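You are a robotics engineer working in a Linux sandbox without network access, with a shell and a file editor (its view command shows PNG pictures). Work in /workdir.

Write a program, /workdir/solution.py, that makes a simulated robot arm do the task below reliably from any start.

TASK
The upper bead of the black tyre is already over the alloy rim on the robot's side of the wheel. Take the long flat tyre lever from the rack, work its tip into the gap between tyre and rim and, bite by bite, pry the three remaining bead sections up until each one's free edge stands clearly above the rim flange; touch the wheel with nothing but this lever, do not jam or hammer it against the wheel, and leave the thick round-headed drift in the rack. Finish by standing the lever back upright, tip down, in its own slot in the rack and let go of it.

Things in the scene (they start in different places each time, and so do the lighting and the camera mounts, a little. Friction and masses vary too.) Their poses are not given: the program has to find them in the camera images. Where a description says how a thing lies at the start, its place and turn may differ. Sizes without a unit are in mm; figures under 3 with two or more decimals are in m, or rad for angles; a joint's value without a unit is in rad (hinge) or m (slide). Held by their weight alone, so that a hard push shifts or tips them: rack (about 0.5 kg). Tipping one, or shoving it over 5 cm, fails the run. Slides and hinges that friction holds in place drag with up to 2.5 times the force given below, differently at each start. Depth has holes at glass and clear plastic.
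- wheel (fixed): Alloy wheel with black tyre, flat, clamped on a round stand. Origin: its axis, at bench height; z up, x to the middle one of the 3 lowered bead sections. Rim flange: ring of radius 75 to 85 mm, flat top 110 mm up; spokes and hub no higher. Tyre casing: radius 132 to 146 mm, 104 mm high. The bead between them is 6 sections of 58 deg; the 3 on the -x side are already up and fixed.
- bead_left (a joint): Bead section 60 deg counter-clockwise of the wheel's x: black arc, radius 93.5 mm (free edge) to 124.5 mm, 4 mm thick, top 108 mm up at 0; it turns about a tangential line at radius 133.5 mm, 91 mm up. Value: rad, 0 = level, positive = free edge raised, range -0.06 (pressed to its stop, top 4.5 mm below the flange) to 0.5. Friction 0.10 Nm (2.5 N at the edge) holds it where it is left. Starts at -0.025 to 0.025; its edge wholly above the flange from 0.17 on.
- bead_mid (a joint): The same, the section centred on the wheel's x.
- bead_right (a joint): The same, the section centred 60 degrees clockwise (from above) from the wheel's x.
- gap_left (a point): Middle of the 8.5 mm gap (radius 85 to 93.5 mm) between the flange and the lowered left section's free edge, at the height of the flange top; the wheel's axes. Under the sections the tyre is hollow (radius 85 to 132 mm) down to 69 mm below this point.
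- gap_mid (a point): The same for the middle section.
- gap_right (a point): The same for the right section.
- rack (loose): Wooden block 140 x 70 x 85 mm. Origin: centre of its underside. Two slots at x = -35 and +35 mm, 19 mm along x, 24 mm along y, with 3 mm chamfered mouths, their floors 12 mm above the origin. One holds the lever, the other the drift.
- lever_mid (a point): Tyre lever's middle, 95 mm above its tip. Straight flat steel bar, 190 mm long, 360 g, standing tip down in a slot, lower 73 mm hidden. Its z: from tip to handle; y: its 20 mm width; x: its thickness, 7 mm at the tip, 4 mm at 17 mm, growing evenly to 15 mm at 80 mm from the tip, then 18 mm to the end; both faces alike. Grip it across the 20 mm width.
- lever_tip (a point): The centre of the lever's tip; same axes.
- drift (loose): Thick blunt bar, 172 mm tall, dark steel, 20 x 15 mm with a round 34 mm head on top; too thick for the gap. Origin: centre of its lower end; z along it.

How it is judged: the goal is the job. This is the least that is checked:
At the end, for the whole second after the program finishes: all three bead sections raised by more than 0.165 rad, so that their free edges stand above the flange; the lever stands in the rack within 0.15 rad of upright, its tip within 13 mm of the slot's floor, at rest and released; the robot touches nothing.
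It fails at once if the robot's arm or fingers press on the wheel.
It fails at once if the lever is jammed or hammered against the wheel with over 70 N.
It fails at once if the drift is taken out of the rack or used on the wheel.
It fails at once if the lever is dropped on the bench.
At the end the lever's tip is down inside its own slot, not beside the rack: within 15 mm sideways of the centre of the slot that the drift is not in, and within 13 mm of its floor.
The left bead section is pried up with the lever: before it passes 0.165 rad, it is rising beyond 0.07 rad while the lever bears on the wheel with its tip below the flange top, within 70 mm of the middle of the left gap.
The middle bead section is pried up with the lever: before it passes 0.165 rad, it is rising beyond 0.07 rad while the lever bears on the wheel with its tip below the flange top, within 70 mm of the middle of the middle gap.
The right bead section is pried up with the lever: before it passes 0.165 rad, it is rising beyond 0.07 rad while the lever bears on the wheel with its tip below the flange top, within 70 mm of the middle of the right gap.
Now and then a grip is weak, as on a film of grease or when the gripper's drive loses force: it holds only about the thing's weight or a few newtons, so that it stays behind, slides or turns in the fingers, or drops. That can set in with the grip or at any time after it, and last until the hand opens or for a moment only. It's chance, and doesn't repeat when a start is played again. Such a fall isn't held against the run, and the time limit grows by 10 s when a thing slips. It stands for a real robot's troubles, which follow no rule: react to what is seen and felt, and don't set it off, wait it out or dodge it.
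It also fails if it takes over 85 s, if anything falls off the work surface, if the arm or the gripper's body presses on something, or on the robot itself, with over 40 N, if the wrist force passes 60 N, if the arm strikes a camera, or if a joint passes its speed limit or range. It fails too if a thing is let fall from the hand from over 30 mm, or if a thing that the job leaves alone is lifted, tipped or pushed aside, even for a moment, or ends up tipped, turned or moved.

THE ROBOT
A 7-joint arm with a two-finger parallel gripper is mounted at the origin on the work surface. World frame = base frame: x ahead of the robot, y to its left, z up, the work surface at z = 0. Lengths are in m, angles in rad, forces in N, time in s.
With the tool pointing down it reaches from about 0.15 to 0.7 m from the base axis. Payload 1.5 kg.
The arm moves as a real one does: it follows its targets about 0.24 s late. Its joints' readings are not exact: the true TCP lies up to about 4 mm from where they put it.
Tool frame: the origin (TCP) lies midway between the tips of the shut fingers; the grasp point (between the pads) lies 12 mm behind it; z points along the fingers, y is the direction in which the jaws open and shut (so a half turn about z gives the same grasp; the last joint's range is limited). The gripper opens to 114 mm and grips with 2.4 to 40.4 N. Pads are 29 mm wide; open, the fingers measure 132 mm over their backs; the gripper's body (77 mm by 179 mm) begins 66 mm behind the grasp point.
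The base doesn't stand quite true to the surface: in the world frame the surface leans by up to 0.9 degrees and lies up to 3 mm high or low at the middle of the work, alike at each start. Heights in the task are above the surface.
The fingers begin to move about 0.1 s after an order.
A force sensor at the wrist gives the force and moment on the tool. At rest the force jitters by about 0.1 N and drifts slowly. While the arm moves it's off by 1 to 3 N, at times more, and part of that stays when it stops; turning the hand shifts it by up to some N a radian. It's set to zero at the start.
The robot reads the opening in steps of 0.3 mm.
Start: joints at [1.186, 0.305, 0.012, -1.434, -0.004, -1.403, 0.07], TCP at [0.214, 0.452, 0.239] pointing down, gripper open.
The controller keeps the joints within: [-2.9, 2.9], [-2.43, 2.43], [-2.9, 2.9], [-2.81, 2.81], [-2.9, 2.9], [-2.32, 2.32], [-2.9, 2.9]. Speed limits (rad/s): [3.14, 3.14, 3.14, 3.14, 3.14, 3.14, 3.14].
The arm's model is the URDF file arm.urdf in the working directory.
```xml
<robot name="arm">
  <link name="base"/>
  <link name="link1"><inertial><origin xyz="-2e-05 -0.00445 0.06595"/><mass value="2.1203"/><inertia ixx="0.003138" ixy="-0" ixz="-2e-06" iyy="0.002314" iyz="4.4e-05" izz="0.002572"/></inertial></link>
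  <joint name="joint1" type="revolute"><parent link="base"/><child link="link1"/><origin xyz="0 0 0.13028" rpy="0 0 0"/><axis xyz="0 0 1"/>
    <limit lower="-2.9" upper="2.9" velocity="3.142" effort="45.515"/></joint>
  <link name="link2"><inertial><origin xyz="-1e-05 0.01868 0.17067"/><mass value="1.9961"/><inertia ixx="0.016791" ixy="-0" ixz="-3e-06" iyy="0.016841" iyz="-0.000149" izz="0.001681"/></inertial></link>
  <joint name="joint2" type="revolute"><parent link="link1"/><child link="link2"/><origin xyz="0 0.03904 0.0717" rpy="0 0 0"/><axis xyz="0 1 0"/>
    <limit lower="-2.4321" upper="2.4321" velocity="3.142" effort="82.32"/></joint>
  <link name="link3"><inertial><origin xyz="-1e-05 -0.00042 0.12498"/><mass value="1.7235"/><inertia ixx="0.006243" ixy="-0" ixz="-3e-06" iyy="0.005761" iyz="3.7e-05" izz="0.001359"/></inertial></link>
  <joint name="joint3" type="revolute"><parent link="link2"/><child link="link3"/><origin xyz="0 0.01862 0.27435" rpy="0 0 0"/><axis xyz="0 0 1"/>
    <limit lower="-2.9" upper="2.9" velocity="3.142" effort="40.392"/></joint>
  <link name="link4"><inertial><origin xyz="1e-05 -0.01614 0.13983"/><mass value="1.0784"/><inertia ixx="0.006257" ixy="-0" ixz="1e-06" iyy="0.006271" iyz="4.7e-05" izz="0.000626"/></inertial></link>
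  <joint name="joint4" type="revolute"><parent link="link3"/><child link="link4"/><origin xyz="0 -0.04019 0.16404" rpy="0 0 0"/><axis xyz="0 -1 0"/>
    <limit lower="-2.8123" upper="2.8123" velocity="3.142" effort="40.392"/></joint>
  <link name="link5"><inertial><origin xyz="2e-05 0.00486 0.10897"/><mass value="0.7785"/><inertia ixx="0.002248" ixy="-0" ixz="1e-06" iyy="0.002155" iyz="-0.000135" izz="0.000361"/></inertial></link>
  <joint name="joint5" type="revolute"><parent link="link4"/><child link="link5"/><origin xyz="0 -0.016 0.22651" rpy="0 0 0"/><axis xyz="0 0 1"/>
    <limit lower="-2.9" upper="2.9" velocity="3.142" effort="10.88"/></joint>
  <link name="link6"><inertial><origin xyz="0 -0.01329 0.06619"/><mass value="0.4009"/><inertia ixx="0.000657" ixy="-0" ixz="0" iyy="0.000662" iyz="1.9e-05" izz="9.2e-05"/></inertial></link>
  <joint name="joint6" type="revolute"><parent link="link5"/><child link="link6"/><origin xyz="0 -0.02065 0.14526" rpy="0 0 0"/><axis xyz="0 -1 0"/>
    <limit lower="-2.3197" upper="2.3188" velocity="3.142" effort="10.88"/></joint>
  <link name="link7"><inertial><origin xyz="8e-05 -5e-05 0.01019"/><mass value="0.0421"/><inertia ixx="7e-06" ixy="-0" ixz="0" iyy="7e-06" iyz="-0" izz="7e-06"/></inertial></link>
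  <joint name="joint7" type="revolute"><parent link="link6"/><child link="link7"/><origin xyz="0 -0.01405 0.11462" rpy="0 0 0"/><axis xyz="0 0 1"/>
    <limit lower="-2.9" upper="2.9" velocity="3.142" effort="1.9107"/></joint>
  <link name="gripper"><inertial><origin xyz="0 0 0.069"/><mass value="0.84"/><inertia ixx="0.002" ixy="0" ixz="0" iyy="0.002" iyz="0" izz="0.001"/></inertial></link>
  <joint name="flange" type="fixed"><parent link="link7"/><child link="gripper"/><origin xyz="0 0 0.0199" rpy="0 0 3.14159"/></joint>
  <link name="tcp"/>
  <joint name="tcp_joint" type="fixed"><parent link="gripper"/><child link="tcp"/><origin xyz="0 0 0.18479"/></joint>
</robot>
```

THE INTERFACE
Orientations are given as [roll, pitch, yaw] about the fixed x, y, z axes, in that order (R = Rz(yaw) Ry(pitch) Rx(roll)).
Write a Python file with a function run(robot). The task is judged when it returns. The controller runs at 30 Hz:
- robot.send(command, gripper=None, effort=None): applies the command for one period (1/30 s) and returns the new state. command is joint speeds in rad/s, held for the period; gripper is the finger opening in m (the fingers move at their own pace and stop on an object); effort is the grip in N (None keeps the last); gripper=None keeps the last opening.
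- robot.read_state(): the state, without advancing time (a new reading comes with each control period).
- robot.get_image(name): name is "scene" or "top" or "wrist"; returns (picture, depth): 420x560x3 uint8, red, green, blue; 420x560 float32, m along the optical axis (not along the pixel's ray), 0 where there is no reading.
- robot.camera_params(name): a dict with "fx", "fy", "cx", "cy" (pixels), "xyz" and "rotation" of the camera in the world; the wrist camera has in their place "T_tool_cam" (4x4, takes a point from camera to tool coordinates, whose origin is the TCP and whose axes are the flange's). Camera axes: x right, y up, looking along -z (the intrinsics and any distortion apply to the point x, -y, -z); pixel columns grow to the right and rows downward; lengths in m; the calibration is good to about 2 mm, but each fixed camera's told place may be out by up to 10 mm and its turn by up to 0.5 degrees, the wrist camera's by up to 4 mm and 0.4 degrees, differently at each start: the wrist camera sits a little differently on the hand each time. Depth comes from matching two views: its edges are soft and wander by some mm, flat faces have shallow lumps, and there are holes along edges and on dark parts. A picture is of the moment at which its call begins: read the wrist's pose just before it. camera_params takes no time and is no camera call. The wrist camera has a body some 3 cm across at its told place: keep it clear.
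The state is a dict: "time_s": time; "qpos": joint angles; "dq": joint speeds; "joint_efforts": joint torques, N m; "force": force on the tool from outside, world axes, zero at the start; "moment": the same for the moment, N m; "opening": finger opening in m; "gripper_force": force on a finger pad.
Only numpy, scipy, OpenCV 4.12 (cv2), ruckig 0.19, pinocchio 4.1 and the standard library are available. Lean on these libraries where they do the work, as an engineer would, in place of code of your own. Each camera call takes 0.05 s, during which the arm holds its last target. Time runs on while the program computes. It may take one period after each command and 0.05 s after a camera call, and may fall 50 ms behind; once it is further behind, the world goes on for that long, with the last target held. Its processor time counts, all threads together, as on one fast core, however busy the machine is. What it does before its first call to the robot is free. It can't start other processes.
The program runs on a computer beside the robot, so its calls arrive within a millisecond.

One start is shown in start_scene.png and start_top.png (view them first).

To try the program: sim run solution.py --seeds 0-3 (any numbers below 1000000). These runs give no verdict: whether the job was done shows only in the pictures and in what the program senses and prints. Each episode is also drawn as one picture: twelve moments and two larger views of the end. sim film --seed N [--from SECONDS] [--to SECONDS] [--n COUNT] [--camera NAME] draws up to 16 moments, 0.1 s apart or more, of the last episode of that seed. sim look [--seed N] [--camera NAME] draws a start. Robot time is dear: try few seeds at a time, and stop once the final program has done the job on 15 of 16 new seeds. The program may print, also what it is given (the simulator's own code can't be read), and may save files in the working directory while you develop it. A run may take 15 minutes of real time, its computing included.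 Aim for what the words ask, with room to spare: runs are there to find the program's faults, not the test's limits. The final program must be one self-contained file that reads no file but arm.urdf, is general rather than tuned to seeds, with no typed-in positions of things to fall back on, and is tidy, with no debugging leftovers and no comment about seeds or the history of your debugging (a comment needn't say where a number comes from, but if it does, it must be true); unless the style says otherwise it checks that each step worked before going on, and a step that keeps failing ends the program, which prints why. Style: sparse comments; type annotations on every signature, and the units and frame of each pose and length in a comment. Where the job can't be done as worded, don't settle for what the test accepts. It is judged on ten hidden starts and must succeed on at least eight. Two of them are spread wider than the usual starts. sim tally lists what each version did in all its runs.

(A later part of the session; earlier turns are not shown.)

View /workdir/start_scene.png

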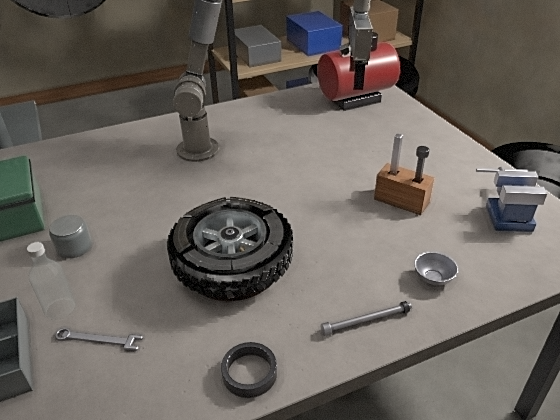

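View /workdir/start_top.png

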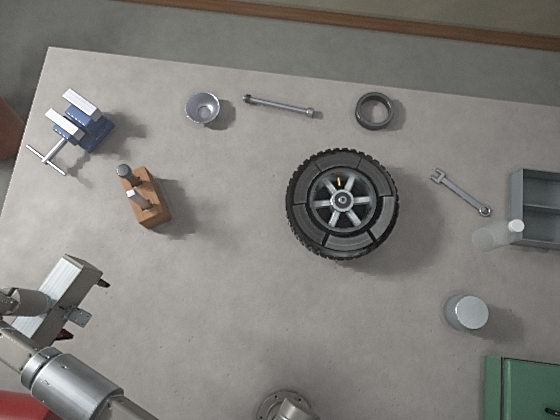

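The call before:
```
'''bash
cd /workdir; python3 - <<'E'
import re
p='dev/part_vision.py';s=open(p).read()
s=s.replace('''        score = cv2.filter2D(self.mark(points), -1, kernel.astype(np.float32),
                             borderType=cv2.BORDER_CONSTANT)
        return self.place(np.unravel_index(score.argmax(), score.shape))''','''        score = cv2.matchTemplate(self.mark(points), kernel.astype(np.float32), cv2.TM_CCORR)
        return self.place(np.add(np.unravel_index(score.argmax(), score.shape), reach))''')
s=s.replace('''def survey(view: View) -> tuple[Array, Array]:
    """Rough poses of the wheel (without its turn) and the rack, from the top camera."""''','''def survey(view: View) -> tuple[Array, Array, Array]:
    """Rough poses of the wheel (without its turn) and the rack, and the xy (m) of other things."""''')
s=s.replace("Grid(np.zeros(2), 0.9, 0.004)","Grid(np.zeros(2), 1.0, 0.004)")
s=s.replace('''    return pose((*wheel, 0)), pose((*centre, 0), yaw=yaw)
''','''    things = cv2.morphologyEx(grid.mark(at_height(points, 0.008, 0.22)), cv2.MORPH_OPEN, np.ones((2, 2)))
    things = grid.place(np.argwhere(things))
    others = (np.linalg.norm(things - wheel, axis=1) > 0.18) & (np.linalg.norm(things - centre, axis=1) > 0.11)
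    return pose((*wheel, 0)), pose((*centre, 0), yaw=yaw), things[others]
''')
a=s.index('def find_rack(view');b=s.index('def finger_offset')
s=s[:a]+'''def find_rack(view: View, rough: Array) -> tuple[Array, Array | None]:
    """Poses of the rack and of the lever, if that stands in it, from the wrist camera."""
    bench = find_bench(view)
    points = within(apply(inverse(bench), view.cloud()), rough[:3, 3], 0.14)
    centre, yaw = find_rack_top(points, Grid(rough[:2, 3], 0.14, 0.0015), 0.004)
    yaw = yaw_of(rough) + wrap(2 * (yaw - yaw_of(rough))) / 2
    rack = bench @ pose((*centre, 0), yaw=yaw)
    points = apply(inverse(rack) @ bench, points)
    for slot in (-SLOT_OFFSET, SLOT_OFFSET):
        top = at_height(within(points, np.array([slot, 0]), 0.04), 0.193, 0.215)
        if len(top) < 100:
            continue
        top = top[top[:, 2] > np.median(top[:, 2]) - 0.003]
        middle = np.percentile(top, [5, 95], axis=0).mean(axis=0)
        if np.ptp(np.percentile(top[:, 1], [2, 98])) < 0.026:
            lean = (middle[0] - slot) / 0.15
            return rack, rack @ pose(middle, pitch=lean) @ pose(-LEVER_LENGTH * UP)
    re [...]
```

```text
[0.52 0.07] -0.57 [0.46 0.4 ] -0.15 1 0.0  t 50.4 vmax 1.47 acc 30.0 q4 -2.23 q7 2.26 drift 0.032
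[0.41 0.01] 0.06 [0.43 0.38] -0.31 1 0.0  t 51.1 vmax 1.3 acc 25.0 q4 -2.5 q7 2.07 drift 0.032
[ 0.5  -0.15] -0.16 [0.39 0.25] 0.4 -1 0.0  t 51.1 vmax 1.3 acc 24.0 q4 -2.23 q7 1.89 drift 0.038
[0.51 0.07] 0.74 [0.36 0.34] 0.44 -1 0.0  t 50.9 vmax 1.68 acc 34.0 q4 -2.2 q7 2.08 drift 0.038
[0.54 0.06] -0.74 [0.34 0.35] 0.56 -1 0.0  t 50.1 vmax 1.3 acc 24.0 q4 -2.19 q7 2.3 drift 0.038
[0.46 0.04] 0.02 [0.48 0.38] -0.56 1 0.0  t 51.0 vmax 1.3 acc 24.0 q4 -2.38 q7 2.04 drift 0.032
[ 0.59 -0.01] 0.46 [0.38 0.39] -0.49 -1 0.0  t 52.6 vmax 1.59 acc 35.0 q4 -2.0 q7 1.92 drift 0.038
[0.6  0.04] 0.6 [0.32 0.35] 0.35 -1 0.0  t 51.5 vmax 1.6 acc 36.0 q4 -1.98 q7 1.94 drift 0.038
[ 0.59 -0.11] -0.46 [0.52 0.39] 0.74 1 0.08  t 51.7 vmax 1.3 acc 25.0 q4 -2.09 q7 2.01 drift 0.021
[0.51 0.05] -0.12 [0.54 0.42] 0.52 -1 0.0  t 50.6 vmax 1.3 acc 24.0 q4 -2.25 q7 2.05 drift 0.038
[ 0.6  -0.01] -0.41 [0.44 0.26] 0.31 1 0.0  t 50.3 vmax 1.3 acc 30.0 q4 -2.02 q7 2.0 drift 0.032
[ 0.49 -0.19] -0.38 [0.45 0.21] 0.21 -1 0.0  t 51.1 vmax 1.3 acc 24.0 q4 -2.23 q7 1.93 drift 0.038
[0.49 0.01] 0.25 [0.46 0.41] 0.21 -1 0.0  t 51.0 vmax 1.3 acc 25.0 q4 -2.32 q7 1.93 drift 0.038
[ 0.48 -0.04] -0.49 [0.64 0.24] -0.39 1 0.16  t 51.0 vmax 1.52 acc 28.0 q4 -2.46 q7 2.29 drift 0.011
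[ 0.42 -0.12] 0.42 [0.54 0.21] -0.2 -1 0.0  t 51.3 vmax 1.43 acc 29.0 q4 -2.43 q7 2.23 drift 0.038
[ 0.55 -0.07] 0.14 [0.59 0.37] -0.22 -1 0.0  t 51.5 vmax 1.3 acc 26.0 q4 -2.15 q7 1.85 drift 0.038
[ 0.5  -0.09] -0.62 [0.39 0.25] -0.3 1 0.0  t 50.8 vmax 1.7 acc 34.0 q4 -2.22 q7 2.15 drift 0.032
[0.53 0.07] 0.44 [0.57 0.38] 0.16 -1 0.0  t 50.8 vmax 1.37 acc 28.0 q4 -2.2 q7 1.9 drift 0.038
[ 0.61 -0.  ] 0.0 [0.34 0.31] -0.46 -1 0.0  t 52.0 vmax 1.3 acc 24.0 q4 -2.01 q7 1.8 drift 0.038
[0.52 0.02] -0.33 [0.57 0.32] -0.56 -1 0.0  t 50.6 vmax 1.4 acc 30.0 q4 -2.24 q7 2.11 drift 0.038
[ 0.62 -0.08] -0.33 [0.59 0.21] 0.37 1 0.08  t 50.9 vmax 1.3 acc 24.0 q4 -2.03 q7 1.95 drift 0.021
[ 0.49 -0.13] 0.55 [0.44 0.43] 0.2 -1 0.0  t 52.1 vmax 1.4 acc 25.0 q4 -2.27 q7 2.2 drift 0.038
[ 0.56 -0.05] -0.31 [0.45 0.42] -0.48 -1 0.0  t 51.9 vmax 1.3 acc 24.0 q4 -2.13 q7 1.98 drift 0.038
[ 0.57 -0.09] 0.23 [0.44 0.28] 0.01 1 0.0  t 51.2 vmax 1.51 acc 32.0 q4 -2.08 q7 1.89 drift 0.032
[ 0.4  -0.06] 0.75 [0.41 0.37] -0.09 1 0.0  t 51.7 vmax 1.3 acc 25.0 q4 -2.49 q7 2.36 drift 0.032
[0.54 0.03] 0.21 [0.44 0.38] -0.76 -1 0.0  t 52.0 vmax 1.3 acc 24.0 q4 -2.2 q7 1.87 drift 0.038
[ 0.49 -0.06] -0.6 [0.39 0.33] -0.18 -1 0.0  t 51.1 vmax 1.64 acc 33.0 q4 -2.26 q7 2.19 drift 0.038
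[ 0.58 -0.03] 0.58 [0.55 0.34] -0.34 -1 0.0  t 51.4 vmax 1.39 acc 32.0 q4 -2.08 q7 2.01 drift 0.038
[ 0.46 -0.17] 0.74 [0.49 0.38] 0.05 1 0.0  t 52.4 vmax 1.34 acc 24.0 q4 -2.32 q7 2.38 drift 0.032
[ 0.54 -0.18] -0.5 [0.54 0.33] -0.55 -1 0.0  t 51.9 vmax 1.3 acc 24.0 q4 -2.11 q7 1.95 drift 0.038
[ 0.44 -0.05] -0.57 [0.55 0.25] -0.59 1 0.0  t 50.6 vmax 1.53 acc 32.0 q4 -2.42 q7 2.25 drift 0.032
[ 0.41 -0.14] -0.49 [0.49 0.3 ] 0.73 -1 0.0  t 51.3 vmax 1.3 acc 24.0 q4 -2.43 q7 2.12 drift 0.038
[ 0.58 -0.01] 0.55 [0.36 0.27] -0.65 1 0.0  t 52.2 vmax 1.63 acc 35.0 q4 -2.02 q7 1.98 drift 0.032
[ 0.54 -0.12] -0.38 [0.41 0.21] 0.39 1 0.0  t 50.7 vmax 1.3 acc 24.0 q4 -2.16 q7 1.97 drift 0.032
[ 0.54 -0.18] -0.11 [0.54 0.22] -0.18 1 0.0  t 51.3 vmax 1.3 acc 24.0 q4 -2.13 q7 1.82 drift 0.032
[ 0.4  -0.17] -0.45 [0.45 0.3 ] 0.62 -1 0.0  t 51.3 vmax 1.37 acc 24.0 q4 -2.43 q7 2.07 drift 0.038
[0.4  0.03] -0.7 [0.35 0.43] 0.41 -1 0.0  t 50.4 vmax 1.3 acc 25.0 q4 -2.5 q7 2.44 drift 0.038
[ 0.48 -0.15] -0.18 [0.43 0.41] -0.13 1 0.0  t 52.1 vmax 1.39 acc 24.0 q4 -2.29 q7 1.93 drift 0.032
[ 0.61 -0.02] -0.61 [0.36 0.3 ] -0.65 -1 0.0  t 52.0 vmax 1.57 acc 35.0 q4 -1.93 q7 2.07 drift 0.038
[ 0.55 -0.02] -0.75 [0.58 0.38] 0.66 -1 0.0  t 50.9 vmax 1.44 acc 30.0 q4 -2.17 q7 2.23 drift 0.038
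[ 0.56 -0.15] -0.76 [0.34 0.43] 0.23 1 0.0  t 51.9 vmax 1.62 acc 35.0 q4 -2.03 q7 2.09 drift 0.032
[ 0.62 -0.1 ] 0.41 [0.34 0.22] -0.36 -1 0.08  t 52.5 vmax 1.71 acc 35.0 q4 -1.98 q7 1.95 drift 0.049
[ 0.53 -0.06] -0.12 [0.5  0.43] -0.07 1 0.08  t 51.6 vmax 1.3 acc 25.0 q4 -2.28 q7 2.04 drift 0.021
[ 0.59 -0.17] -0.18 [0.5  0.34] -0.4 1 0.08  t 52.0 vmax 1.3 acc 24.0 q4 -2.06 q7 1.89 drift 0.021
[0.43 0.08] -0.8 [0.41 0.39] 0.39 1 0.0  t 50.2 vmax 1.3 acc 25.0 q4 -2.43 q7 2.5 drift 0.032
[0.59 0.03] -0.52 [0.4  0.31] 0.04 -1 0.0  t 50.7 vmax 1.6 acc 35.0 q4 -2.01 q7 2.11 drift 0.038
[ 0.51 -0.04] -0.46 [0.57 0.25] 0.66 -1 0.0  t 50.6 vmax 1.41 acc 30.0 q4 -2.25 q7 2.12 drift 0.038
[ 0.47 -0.14] -0.02 [0.44 0.34] -0.0 1 0.0  t 51.6 vmax 1.32 acc 26.0 q4 -2.31 q7 1.94 drift 0.032
[0.41 0.03] -0.72 [0.58 0.39] 0.68 -1 0.0  t 50.9 vmax 1.3 acc 25.0 q4 -2.49 q7 2.45 drift 0.038
[ 0.44 -0.07] -0.1 [0.52 0.28] 0.28 1 0.0  t 51.1 vmax 1.3 acc 25.0 q4 -2.42 q7 2.02 drift 0.032
[ 0.45 -0.09] 0.07 [0.46 0.21] 0.75 -1 0.0  t 50.9 vmax 1.33 acc 26.0 q4 -2.39 q7 1.99 drift 0.038
[ 0.59 -0.09] 0.71 [0.58 0.43] -0.48 1 0.32  t 52.6 vmax 1.3 acc 27.0 q4 -2.27 q7 2.12 drift 0.001
[ 0.51 -0.09] 0.18 [0.4  0.21] -0.04 -1 0.0  t 51.0 vmax 1.47 acc 30.0 q4 -2.25 q7 1.95 drift 0.038
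[0.49 0.08] -0.15 [0.42 0.39] -0.05 1 0.0  t 50.5 vmax 1.32 acc 28.0 q4 -2.29 q7 2.11 drift 0.032
[ 0.46 -0.11] 0.72 [0.63 0.35] -0.35 -1 0.16  t 52.4 vmax 1.3 acc 27.0 q4 -2.47 q7 2.35 drift 0.059
[ 0.45 -0.1 ] 0.07 [0.45 0.27] 0.76 1 0.0  t 51.4 vmax 1.36 acc 27.0 q4 -2.38 q7 1.99 drift 0.032
[ 0.44 -0.02] -0.74 [0.35 0.23] 0.79 -1 0.0  t 50.3 vmax 1.47 acc 29.0 q4 -2.42 q7 2.35 drift 0.038
[ 0.6  -0.18] 0.29 [0.46 0.29] 0.33 1 0.08  t 52.0 vmax 1.72 acc 35.0 q4 -1.97 q7 1.95 drift 0.021
[ 0.47 -0.05] -0.38 [0.45 0.32] -0.55 -1 0.0  t 51.3 vmax 1.3 acc 26.0 q4 -2.34 q7 2.12 drift 0.038
[ 0.5  -0.06] 0.48 [0.53 0.33] 0.59 -1 0.0  t 51.3 vmax 1.5 acc 32.0 q4 -2.28 q7 2.1 drift 0.038
[ 0.45 -0.16] -0.17 [0.36 0.32] 0.12 1 0.0  t 51.6 vmax 1.44 acc 24.0 q4 -2.36 q7 1.96 drift 0.032
[ 0.56 -0.04] -0.12 [0.61 0.4 ] -0.45 -1 0.32  t 52.1 vmax 1.31 acc 28.0 q4 -2.36 q7 2.27 drift 0.07
[0.44 0.06] -0.55 [0.37 0.37] -0.17 1 0.0  t 50.5 vmax 1.48 acc 29.0 q4 -2.42 q7 2.35 drift 0.032
[ 0.62 -0.12] 0.34 [0.63 0.38] 0.34 -1 0.08  t 52.2 vmax 1.7 acc 35.0 q4 -1.95 q7 1.92 drift 0.049
[0.57 0.03] -0.37 [0.52 0.39] 0.62 1 0.08  t 50.8 vmax 1.52 acc 32.0 q4 -2.19 q7 2.12 drift 0.021
[ 0.61 -0.16] -0.2 [0.47 0.41] -0.13 1 0.08  t 52.2 vmax 1.3 acc 24.0 q4 -2.03 q7 1.87 drift 0.021
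[ 0.46 -0.18] -0.34 [0.57 0.19] -0.54 1 0.0  t 51.2 vmax 1.3 acc 24.0 q4 -2.3 q7 1.96 drift 0.032
[ 0.52 -0.09] 0.61 [0.39 0.33] 0.44 -1 0.0  t 51.4 vmax 1.3 acc 26.0 q4 -2.21 q7 2.16 drift 0.038
[0.61 0.05] -0.58 [0.57 0.36] -0.13 1 0.16  t 50.5 vmax 1.58 acc 28.0 q4 -2.11 q7 2.17 drift 0.011
[0.44 0.01] -0.67 [0.56 0.27] -0.66 -1 0.0  t 50.6 vmax 1.45 acc 29.0 q4 -2.42 q7 2.36 drift 0.038
[ 0.49 -0.1 ] 0.35 [0.42 0.36] 0.06 1 0.0  t 51.8 vmax 1.63 acc 33.0 q4 -2.24 q7 2.08 drift 0.032
[ 0.57 -0.08] -0.02 [0.47 0.41] -0.58 1 0.0  t 52.0 vmax 1.3 acc 24.0 q4 -2.11 q7 1.83 drift 0.032
[ 0.5  -0.05] -0.1 [0.51 0.31] -0.14 1 0.0  t 50.8 vmax 1.3 acc 24.0 q4 -2.29 q7 1.97 drift 0.032
[ 0.48 -0.03] 0.37 [0.36 0.26] 0.71 1 0.0  t 50.9 vmax 1.58 acc 31.0 q4 -2.34 q7 2.04 drift 0.032
[0.56 0.  ] 0.12 [0.57 0.31] -0.44 1 0.0  t 50.7 vmax 1.3 acc 24.0 q4 -2.16 q7 1.86 drift 0.032
[0.42 0.06] 0.41 [0.38 0.39] -0.32 1 0.0  t 51.2 vmax 1.33 acc 26.0 q4 -2.46 q7 2.02 drift 0.032
[ 0.48 -0.13] -0.52 [0.34 0.2 ] -0.69 1 0.0  t 51.3 vmax 1.3 acc 25.0 q4 -2.28 q7 2.08 drift 0.032
[0.42 0.04] 0.03 [0.36 0.32] 0.07 1 0.0  t 50.4 vmax 1.3 acc 25.0 q4 -2.46 q7 2.09 drift 0.032
[ 0.45 -0.07] 0.59 [0.44 0.31] 0.69 -1 0.0  t 51.2 vmax 1.33 acc 27.0 q4 -2.39 q7 2.24 drift 0.038
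[0.45 0.01] -0.03 [0.57 0.27] 0.07 1 0.0  t 50.7 vmax 1.3 acc 24.0 q4 -2.4 q7 2.04 drift 0.032
[ 0.61 -0.12] 0.78 [0.44 0.31] -0.51 1 0.08  t 52.4 vmax 1.3 acc 24.0 q4 -2.06 q7 2.12 drift 0.021
[ 0.48 -0.  ] -0.45 [0.43 0.28] -0.42 1 0.0  t 50.5 vmax 1.51 acc 32.0 q4 -2.34 q7 2.19 drift 0.032
[0.41 0.02] 0.72 [0.53 0.28] 0.1 1 0.0  t 50.8 vmax 1.49 acc 31.0 q4 -2.48 q7 2.25 drift 0.032
[0.6  0.06] 0.7 [0.33 0.21] 0.04 1 0.0  t 51.2 vmax 1.63 acc 36.0 q4 -1.98 q7 1.97 drift 0.032
[ 0.6  -0.07] -0.79 [0.39 0.38] -0.55 1 0.0  t 51.7 vmax 1.46 acc 32.0 q4 -2.03 q7 2.14 drift 0.032
[ 0.47 -0.03] 0.54 [0.39 0.34] 0.05 -1 0.0  t 51.5 vmax 1.65 acc 33.0 q4 -2.32 q7 2.14 drift 0.038
[ 0.5  -0.03] 0.5 [0.39 0.31] -0.64 -1 0.0  t 52.3 vmax 1.64 acc 33.0 q4 -2.23 q7 2.08 drift 0.038
[0.58 0.08] -0.04 [0.41 0.33] -0.21 1 0.0  t 50.6 vmax 1.3 acc 24.0 q4 -2.07 q7 1.92 drift 0.032
[ 0.43 -0.05] 0.48 [0.61 0.43] -0.21 -1 0.24  t 52.7 vmax 1.59 acc 26.0 q4 -2.58 q7 2.45 drift 0.07
[ 0.43 -0.07] 0.49 [0.4 0.4] 0.34 -1 0.0  t 51.5 vmax 1.51 acc 31.0 q4 -2.43 q7 2.21 drift 0.038
[ 0.45 -0.02] 0.51 [0.62 0.22] 0.52 1 0.08  t 51.8 vmax 1.58 acc 31.0 q4 -2.42 q7 2.19 drift 0.021
[ 0.46 -0.11] 0.73 [0.44 0.26] 0.35 1 0.0  t 51.5 vmax 1.3 acc 24.0 q4 -2.36 q7 2.33 drift 0.032
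[ 0.43 -0.06] -0.23 [0.49 0.34] 0.22 1 0.0  t 51.0 vmax 1.3 acc 24.0 q4 -2.44 q7 2.09 drift 0.032
[0.6  0.04] 0.69 [0.46 0.37] -0.11 -1 0.0  t 51.5 vmax 1.34 acc 32.0 q4 -2.02 q7 1.98 drift 0.038
[ 0.46 -0.01] 0.71 [0.58 0.25] -0.44 1 0.0  t 51.0 vmax 1.34 acc 28.0 q4 -2.36 q7 2.22 drift 0.032
[0.56 0.04] -0.57 [0.41 0.27] 0.79 1 0.0  t 50.3 vmax 1.57 acc 33.0 q4 -2.13 q7 2.18 drift 0.032
[ 0.6 -0.1] -0.29 [0.57 0.26] 0.38 -1 0.0  t 51.0 vmax 1.3 acc 24.0 q4 -2.02 q7 1.87 drift 0.038
[ 0.48 -0.11] -0.18 [0.37 0.2 ] 0.59 -1 0.0  t 50.7 vmax 1.3 acc 24.0 q4 -2.3 q7 1.96 drift 0.038
[ 0.51 -0.  ] 0.58 [0.45 0.37] 0.41 1 0.0  t 51.3 vmax 1.66 acc 34.0 q4 -2.22 q7 2.09 drift 0.032
[ 0.42 -0.15] 0.4 [0.55 0.23] 0.52 1 0.0  t 51.9 vmax 1.35 acc 27.0 q4 -2.41 q7 2.24 drift 0.032
[ 0.48 -0.1 ] -0.62 [0.46 0.21] 0.07 1 0.0  t 50.4 vmax 1.5 acc 32.0 q4 -2.32 q7 2.17 drift 0.032
[ 0.54 -0.03] -0.69 [0.52 0.38] -0.57 1 0.0  t 51.1 vmax 1.61 acc 33.0 q4 -2.18 q7 2.19 drift 0.032
[ 0.59 -0.14] 0.66 [0.63 0.37] 0.6 1 0.32  t 52.7 vmax 1.3 acc 26.0 q4 -2.25 q7 2.11 drift 0.0
[ 0.46 -0.01] 0.68 [0.33 0.39] -0.42 -1 0.0  t 52.3 vmax 1.43 acc 29.0 q4 -2.37 q7 2.2 drift 0.038
[0.55 0.03] -0.16 [0.46 0.42] -0.69 1 0.0  t 51.5 vmax 1.3 acc 24.0 q4 -2.17 q7 1.99 drift 0.032
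[0.44 0.07] 0.66 [0.37 0.43] -0.38 -1 0.0  t 51.9 vmax 1.57 acc 33.0 q4 -2.36 q7 2.12 drift 0.038
[ 0.61 -0.18] -0.78 [0.42 0.42] 0.47 1 0.08  t 51.8 vmax 1.7 acc 35.0 q4 -1.94 q7 2.04 drift 0.021
[0.49 0.04] -0.31 [0.63 0.39] -0.06 1 0.32  t 51.4 vmax 1.5 acc 30.0 q4 -2.54 q7 2.39 drift 0.001
[ 0.62 -0.08] -0.46 [0.46 0.37] 0.43 -1 0.08  t 51.1 vmax 1.3 acc 28.0 q4 -2.02 q7 2.0 drift 0.049
[0.43 0.07] 0.28 [0.34 0.4 ] 0.76 1 0.0  t 50.7 vmax 1.3 acc 25.0 q4 -2.45 q7 2.02 drift 0.032
[ 0.4  -0.06] 0.14 [0.6  0.31] -0.68 1 0.16  t 51.9 vmax 1.33 acc 29.0 q4 -2.62 q7 2.29 drift 0.011
[0.61 0.07] -0.02 [0.34 0.4 ] 0.39 1 0.08  t 51.0 vmax 1.3 acc 24.0 q4 -2.06 q7 1.94 drift 0.021
[ 0.4  -0.07] -0.35 [0.35 0.37] -0.25 1 0.0  t 51.4 vmax 1.44 acc 25.0 q4 -2.49 q7 2.16 drift 0.032
[ 0.41 -0.15] 0.49 [0.51 0.24] 0.31 -1 0.0  t 51.6 vmax 1.3 acc 24.0 q4 -2.43 q7 2.31 drift 0.038
[ 0.55 -0.01] -0.79 [0.48 0.37] 0.41 -1 0.0  t 50.5 vmax 1.32 acc 27.0 q4 -2.16 q7 2.25 drift 0.038
[0.56 0.05] 0.41 [0.33 0.23] -0.34 1 0.0  t 51.3 vmax 1.39 acc 29.0 q4 -2.13 q7 1.88 drift 0.032
[ 0.42 -0.05] -0.4 [0.41 0.37] 0.57 -1 0.0  t 50.7 vmax 1.33 acc 27.0 q4 -2.44 q7 2.18 drift 0.038
[ 0.6  -0.09] 0.34 [0.59 0.22] -0.48 1 0.0  t 51.2 vmax 1.58 acc 35.0 q4 -1.96 q7 1.9 drift 0.032
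[ 0.46 -0.14] -0.21 [0.33 0.29] -0.72 1 0.0  t 52.1 vmax 1.38 acc 24.0 q4 -2.34 q7 1.97 drift 0.032
[ 0.46 -0.13] -0.27 [0.36 0.3 ] 0.3 -1 0.0  t 51.0 vmax 1.41 acc 24.0 q4 -2.35 q7 2.0 drift 0.038
[0.61 0.04] -0.31 [0.33 0.38] -0.42 -1 0.0  t 51.8 vmax 1.3 acc 30.0 q4 -1.99 q7 1.98 drift 0.038
[ 0.48 -0.03] 0.8 [0.42 0.3 ] 0.2 -1 0.0  t 51.1 vmax 1.3 acc 24.0 q4 -2.34 q7 2.27 drift 0.038
[ 0.45 -0.03] 0.07 [0.36 0.43] 0.51 1 0.0  t 51.3 vmax 1.31 acc 25.0 q4 -2.41 q7 2.0 drift 0.032
[0.59 0.06] 0.74 [0.45 0.38] 0.23 1 0.0  t 50.8 vmax 1.36 acc 32.0 q4 -2.05 q7 1.99 drift 0.032
[ 0.56 -0.1 ] 0.58 [0.45 0.22] -0.78 1 0.0  t 51.8 vmax 1.3 acc 26.0 q4 -2.12 q7 2.1 drift 0.032
[ 0.55 -0.13] 0.73 [0.38 0.26] 0.77 1 0.0  t 51.8 vmax 1.3 acc 24.0 q4 -2.14 q7 2.21 drift 0.032
[0.61 0.02] -0.61 [0.39 0.28] 0.61 1 0.0  t 50.2 vmax 1.51 acc 34.0 q4 -2.0 q7 2.11 drift 0.032
[ 0.48 -0.06] -0.03 [0.42 0.38] -0.71 -1 0.0  t 52.2 vmax 1.39 acc 24.0 q4 -2.34 q7 1.96 drift 0.038
[ 0.59 -0.02] 0.02 [0.44 0.21] -0.07 -1 0.0  t 50.8 vmax 1.3 acc 24.0 q4 -2.07 q7 1.82 drift 0.038
[ 0.63 -0.03] 0.12 [0.64 0.41] 0.8 1 0.32  t 52.3 vmax 1.37 acc 26.0 q4 -2.21 q7 2.26 drift 0.0
[ 0.55 -0.11] 0.21 [0.43 0.39] -0.58 1 0.0  t 52.4 vmax 1.55 acc 33.0 q4 -2.13 q7 1.92 drift 0.032
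[0.51 0.04] -0.07 [0.41 0.43] 0.25 1 0.0  t 50.8 vmax 1.3 acc 24.0 q4 -2.27 q7 2.02 drift 0.032
[0.52 0.02] 0.46 [0.4  0.35] 0.04 -1 0.0  t 51.2 vmax 1.6 acc 33.0 q4 -2.24 q7 1.99 drift 0.038
[ 0.53 -0.13] -0.29 [0.56 0.27] 0.41 -1 0.0  t 51.2 vmax 1.3 acc 24.0 q4 -2.18 q7 1.92 drift 0.038
[ 0.61 -0.02] -0.09 [0.34 0.28] 0.58 -1 0.0  t 50.9 vmax 1.3 acc 24.0 q4 -2.0 q7 1.82 drift 0.038
[ 0.47 -0.1 ] 0.17 [0.4  0.32] 0.43 -1 0.0  t 51.2 vmax 1.54 acc 31.0 q4 -2.33 q7 2.02 drift 0.038
[ 0.51 -0.03] -0.22 [0.39 0.21] 0.1 -1 0.0  t 50.4 vmax 1.3 acc 24.0 q4 -2.27 q7 2.02 drift 0.038
[ 0.62 -0.18] 0.59 [0.63 0.32] 0.75 1 0.24  t 52.7 vmax 1.3 acc 25.0 q4 -2.1 q7 2.02 drift 0.0
[ 0.53 -0.06] -0.05 [0.54 0.24] 0.34 1 0.0  t 50.9 vmax 1.3 acc 24.0 q4 -2.22 q7 1.91 drift 0.032
[ 0.51 -0.01] 0.71 [0.39 0.28] -0.36 -1 0.0  t 51.6 vmax 1.34 acc 28.0 q4 -2.25 q7 2.15 drift 0.038
[ 0.54 -0.02] 0.8 [0.51 0.28] 0.64 -1 0.0  t 51.0 vmax 1.3 acc 24.0 q4 -2.18 q7 2.17 drift 0.038
[ 0.4  -0.11] 0.4 [0.37 0.27] 0.56 1 0.0  t 51.3 vmax 1.5 acc 31.0 q4 -2.46 q7 2.23 drift 0.032
[0.46 0.05] -0.68 [0.47 0.43] 0.4 -1 0.0  t 50.4 vmax 1.31 acc 26.0 q4 -2.39 q7 2.38 drift 0.038
0 51.31688888888854
```

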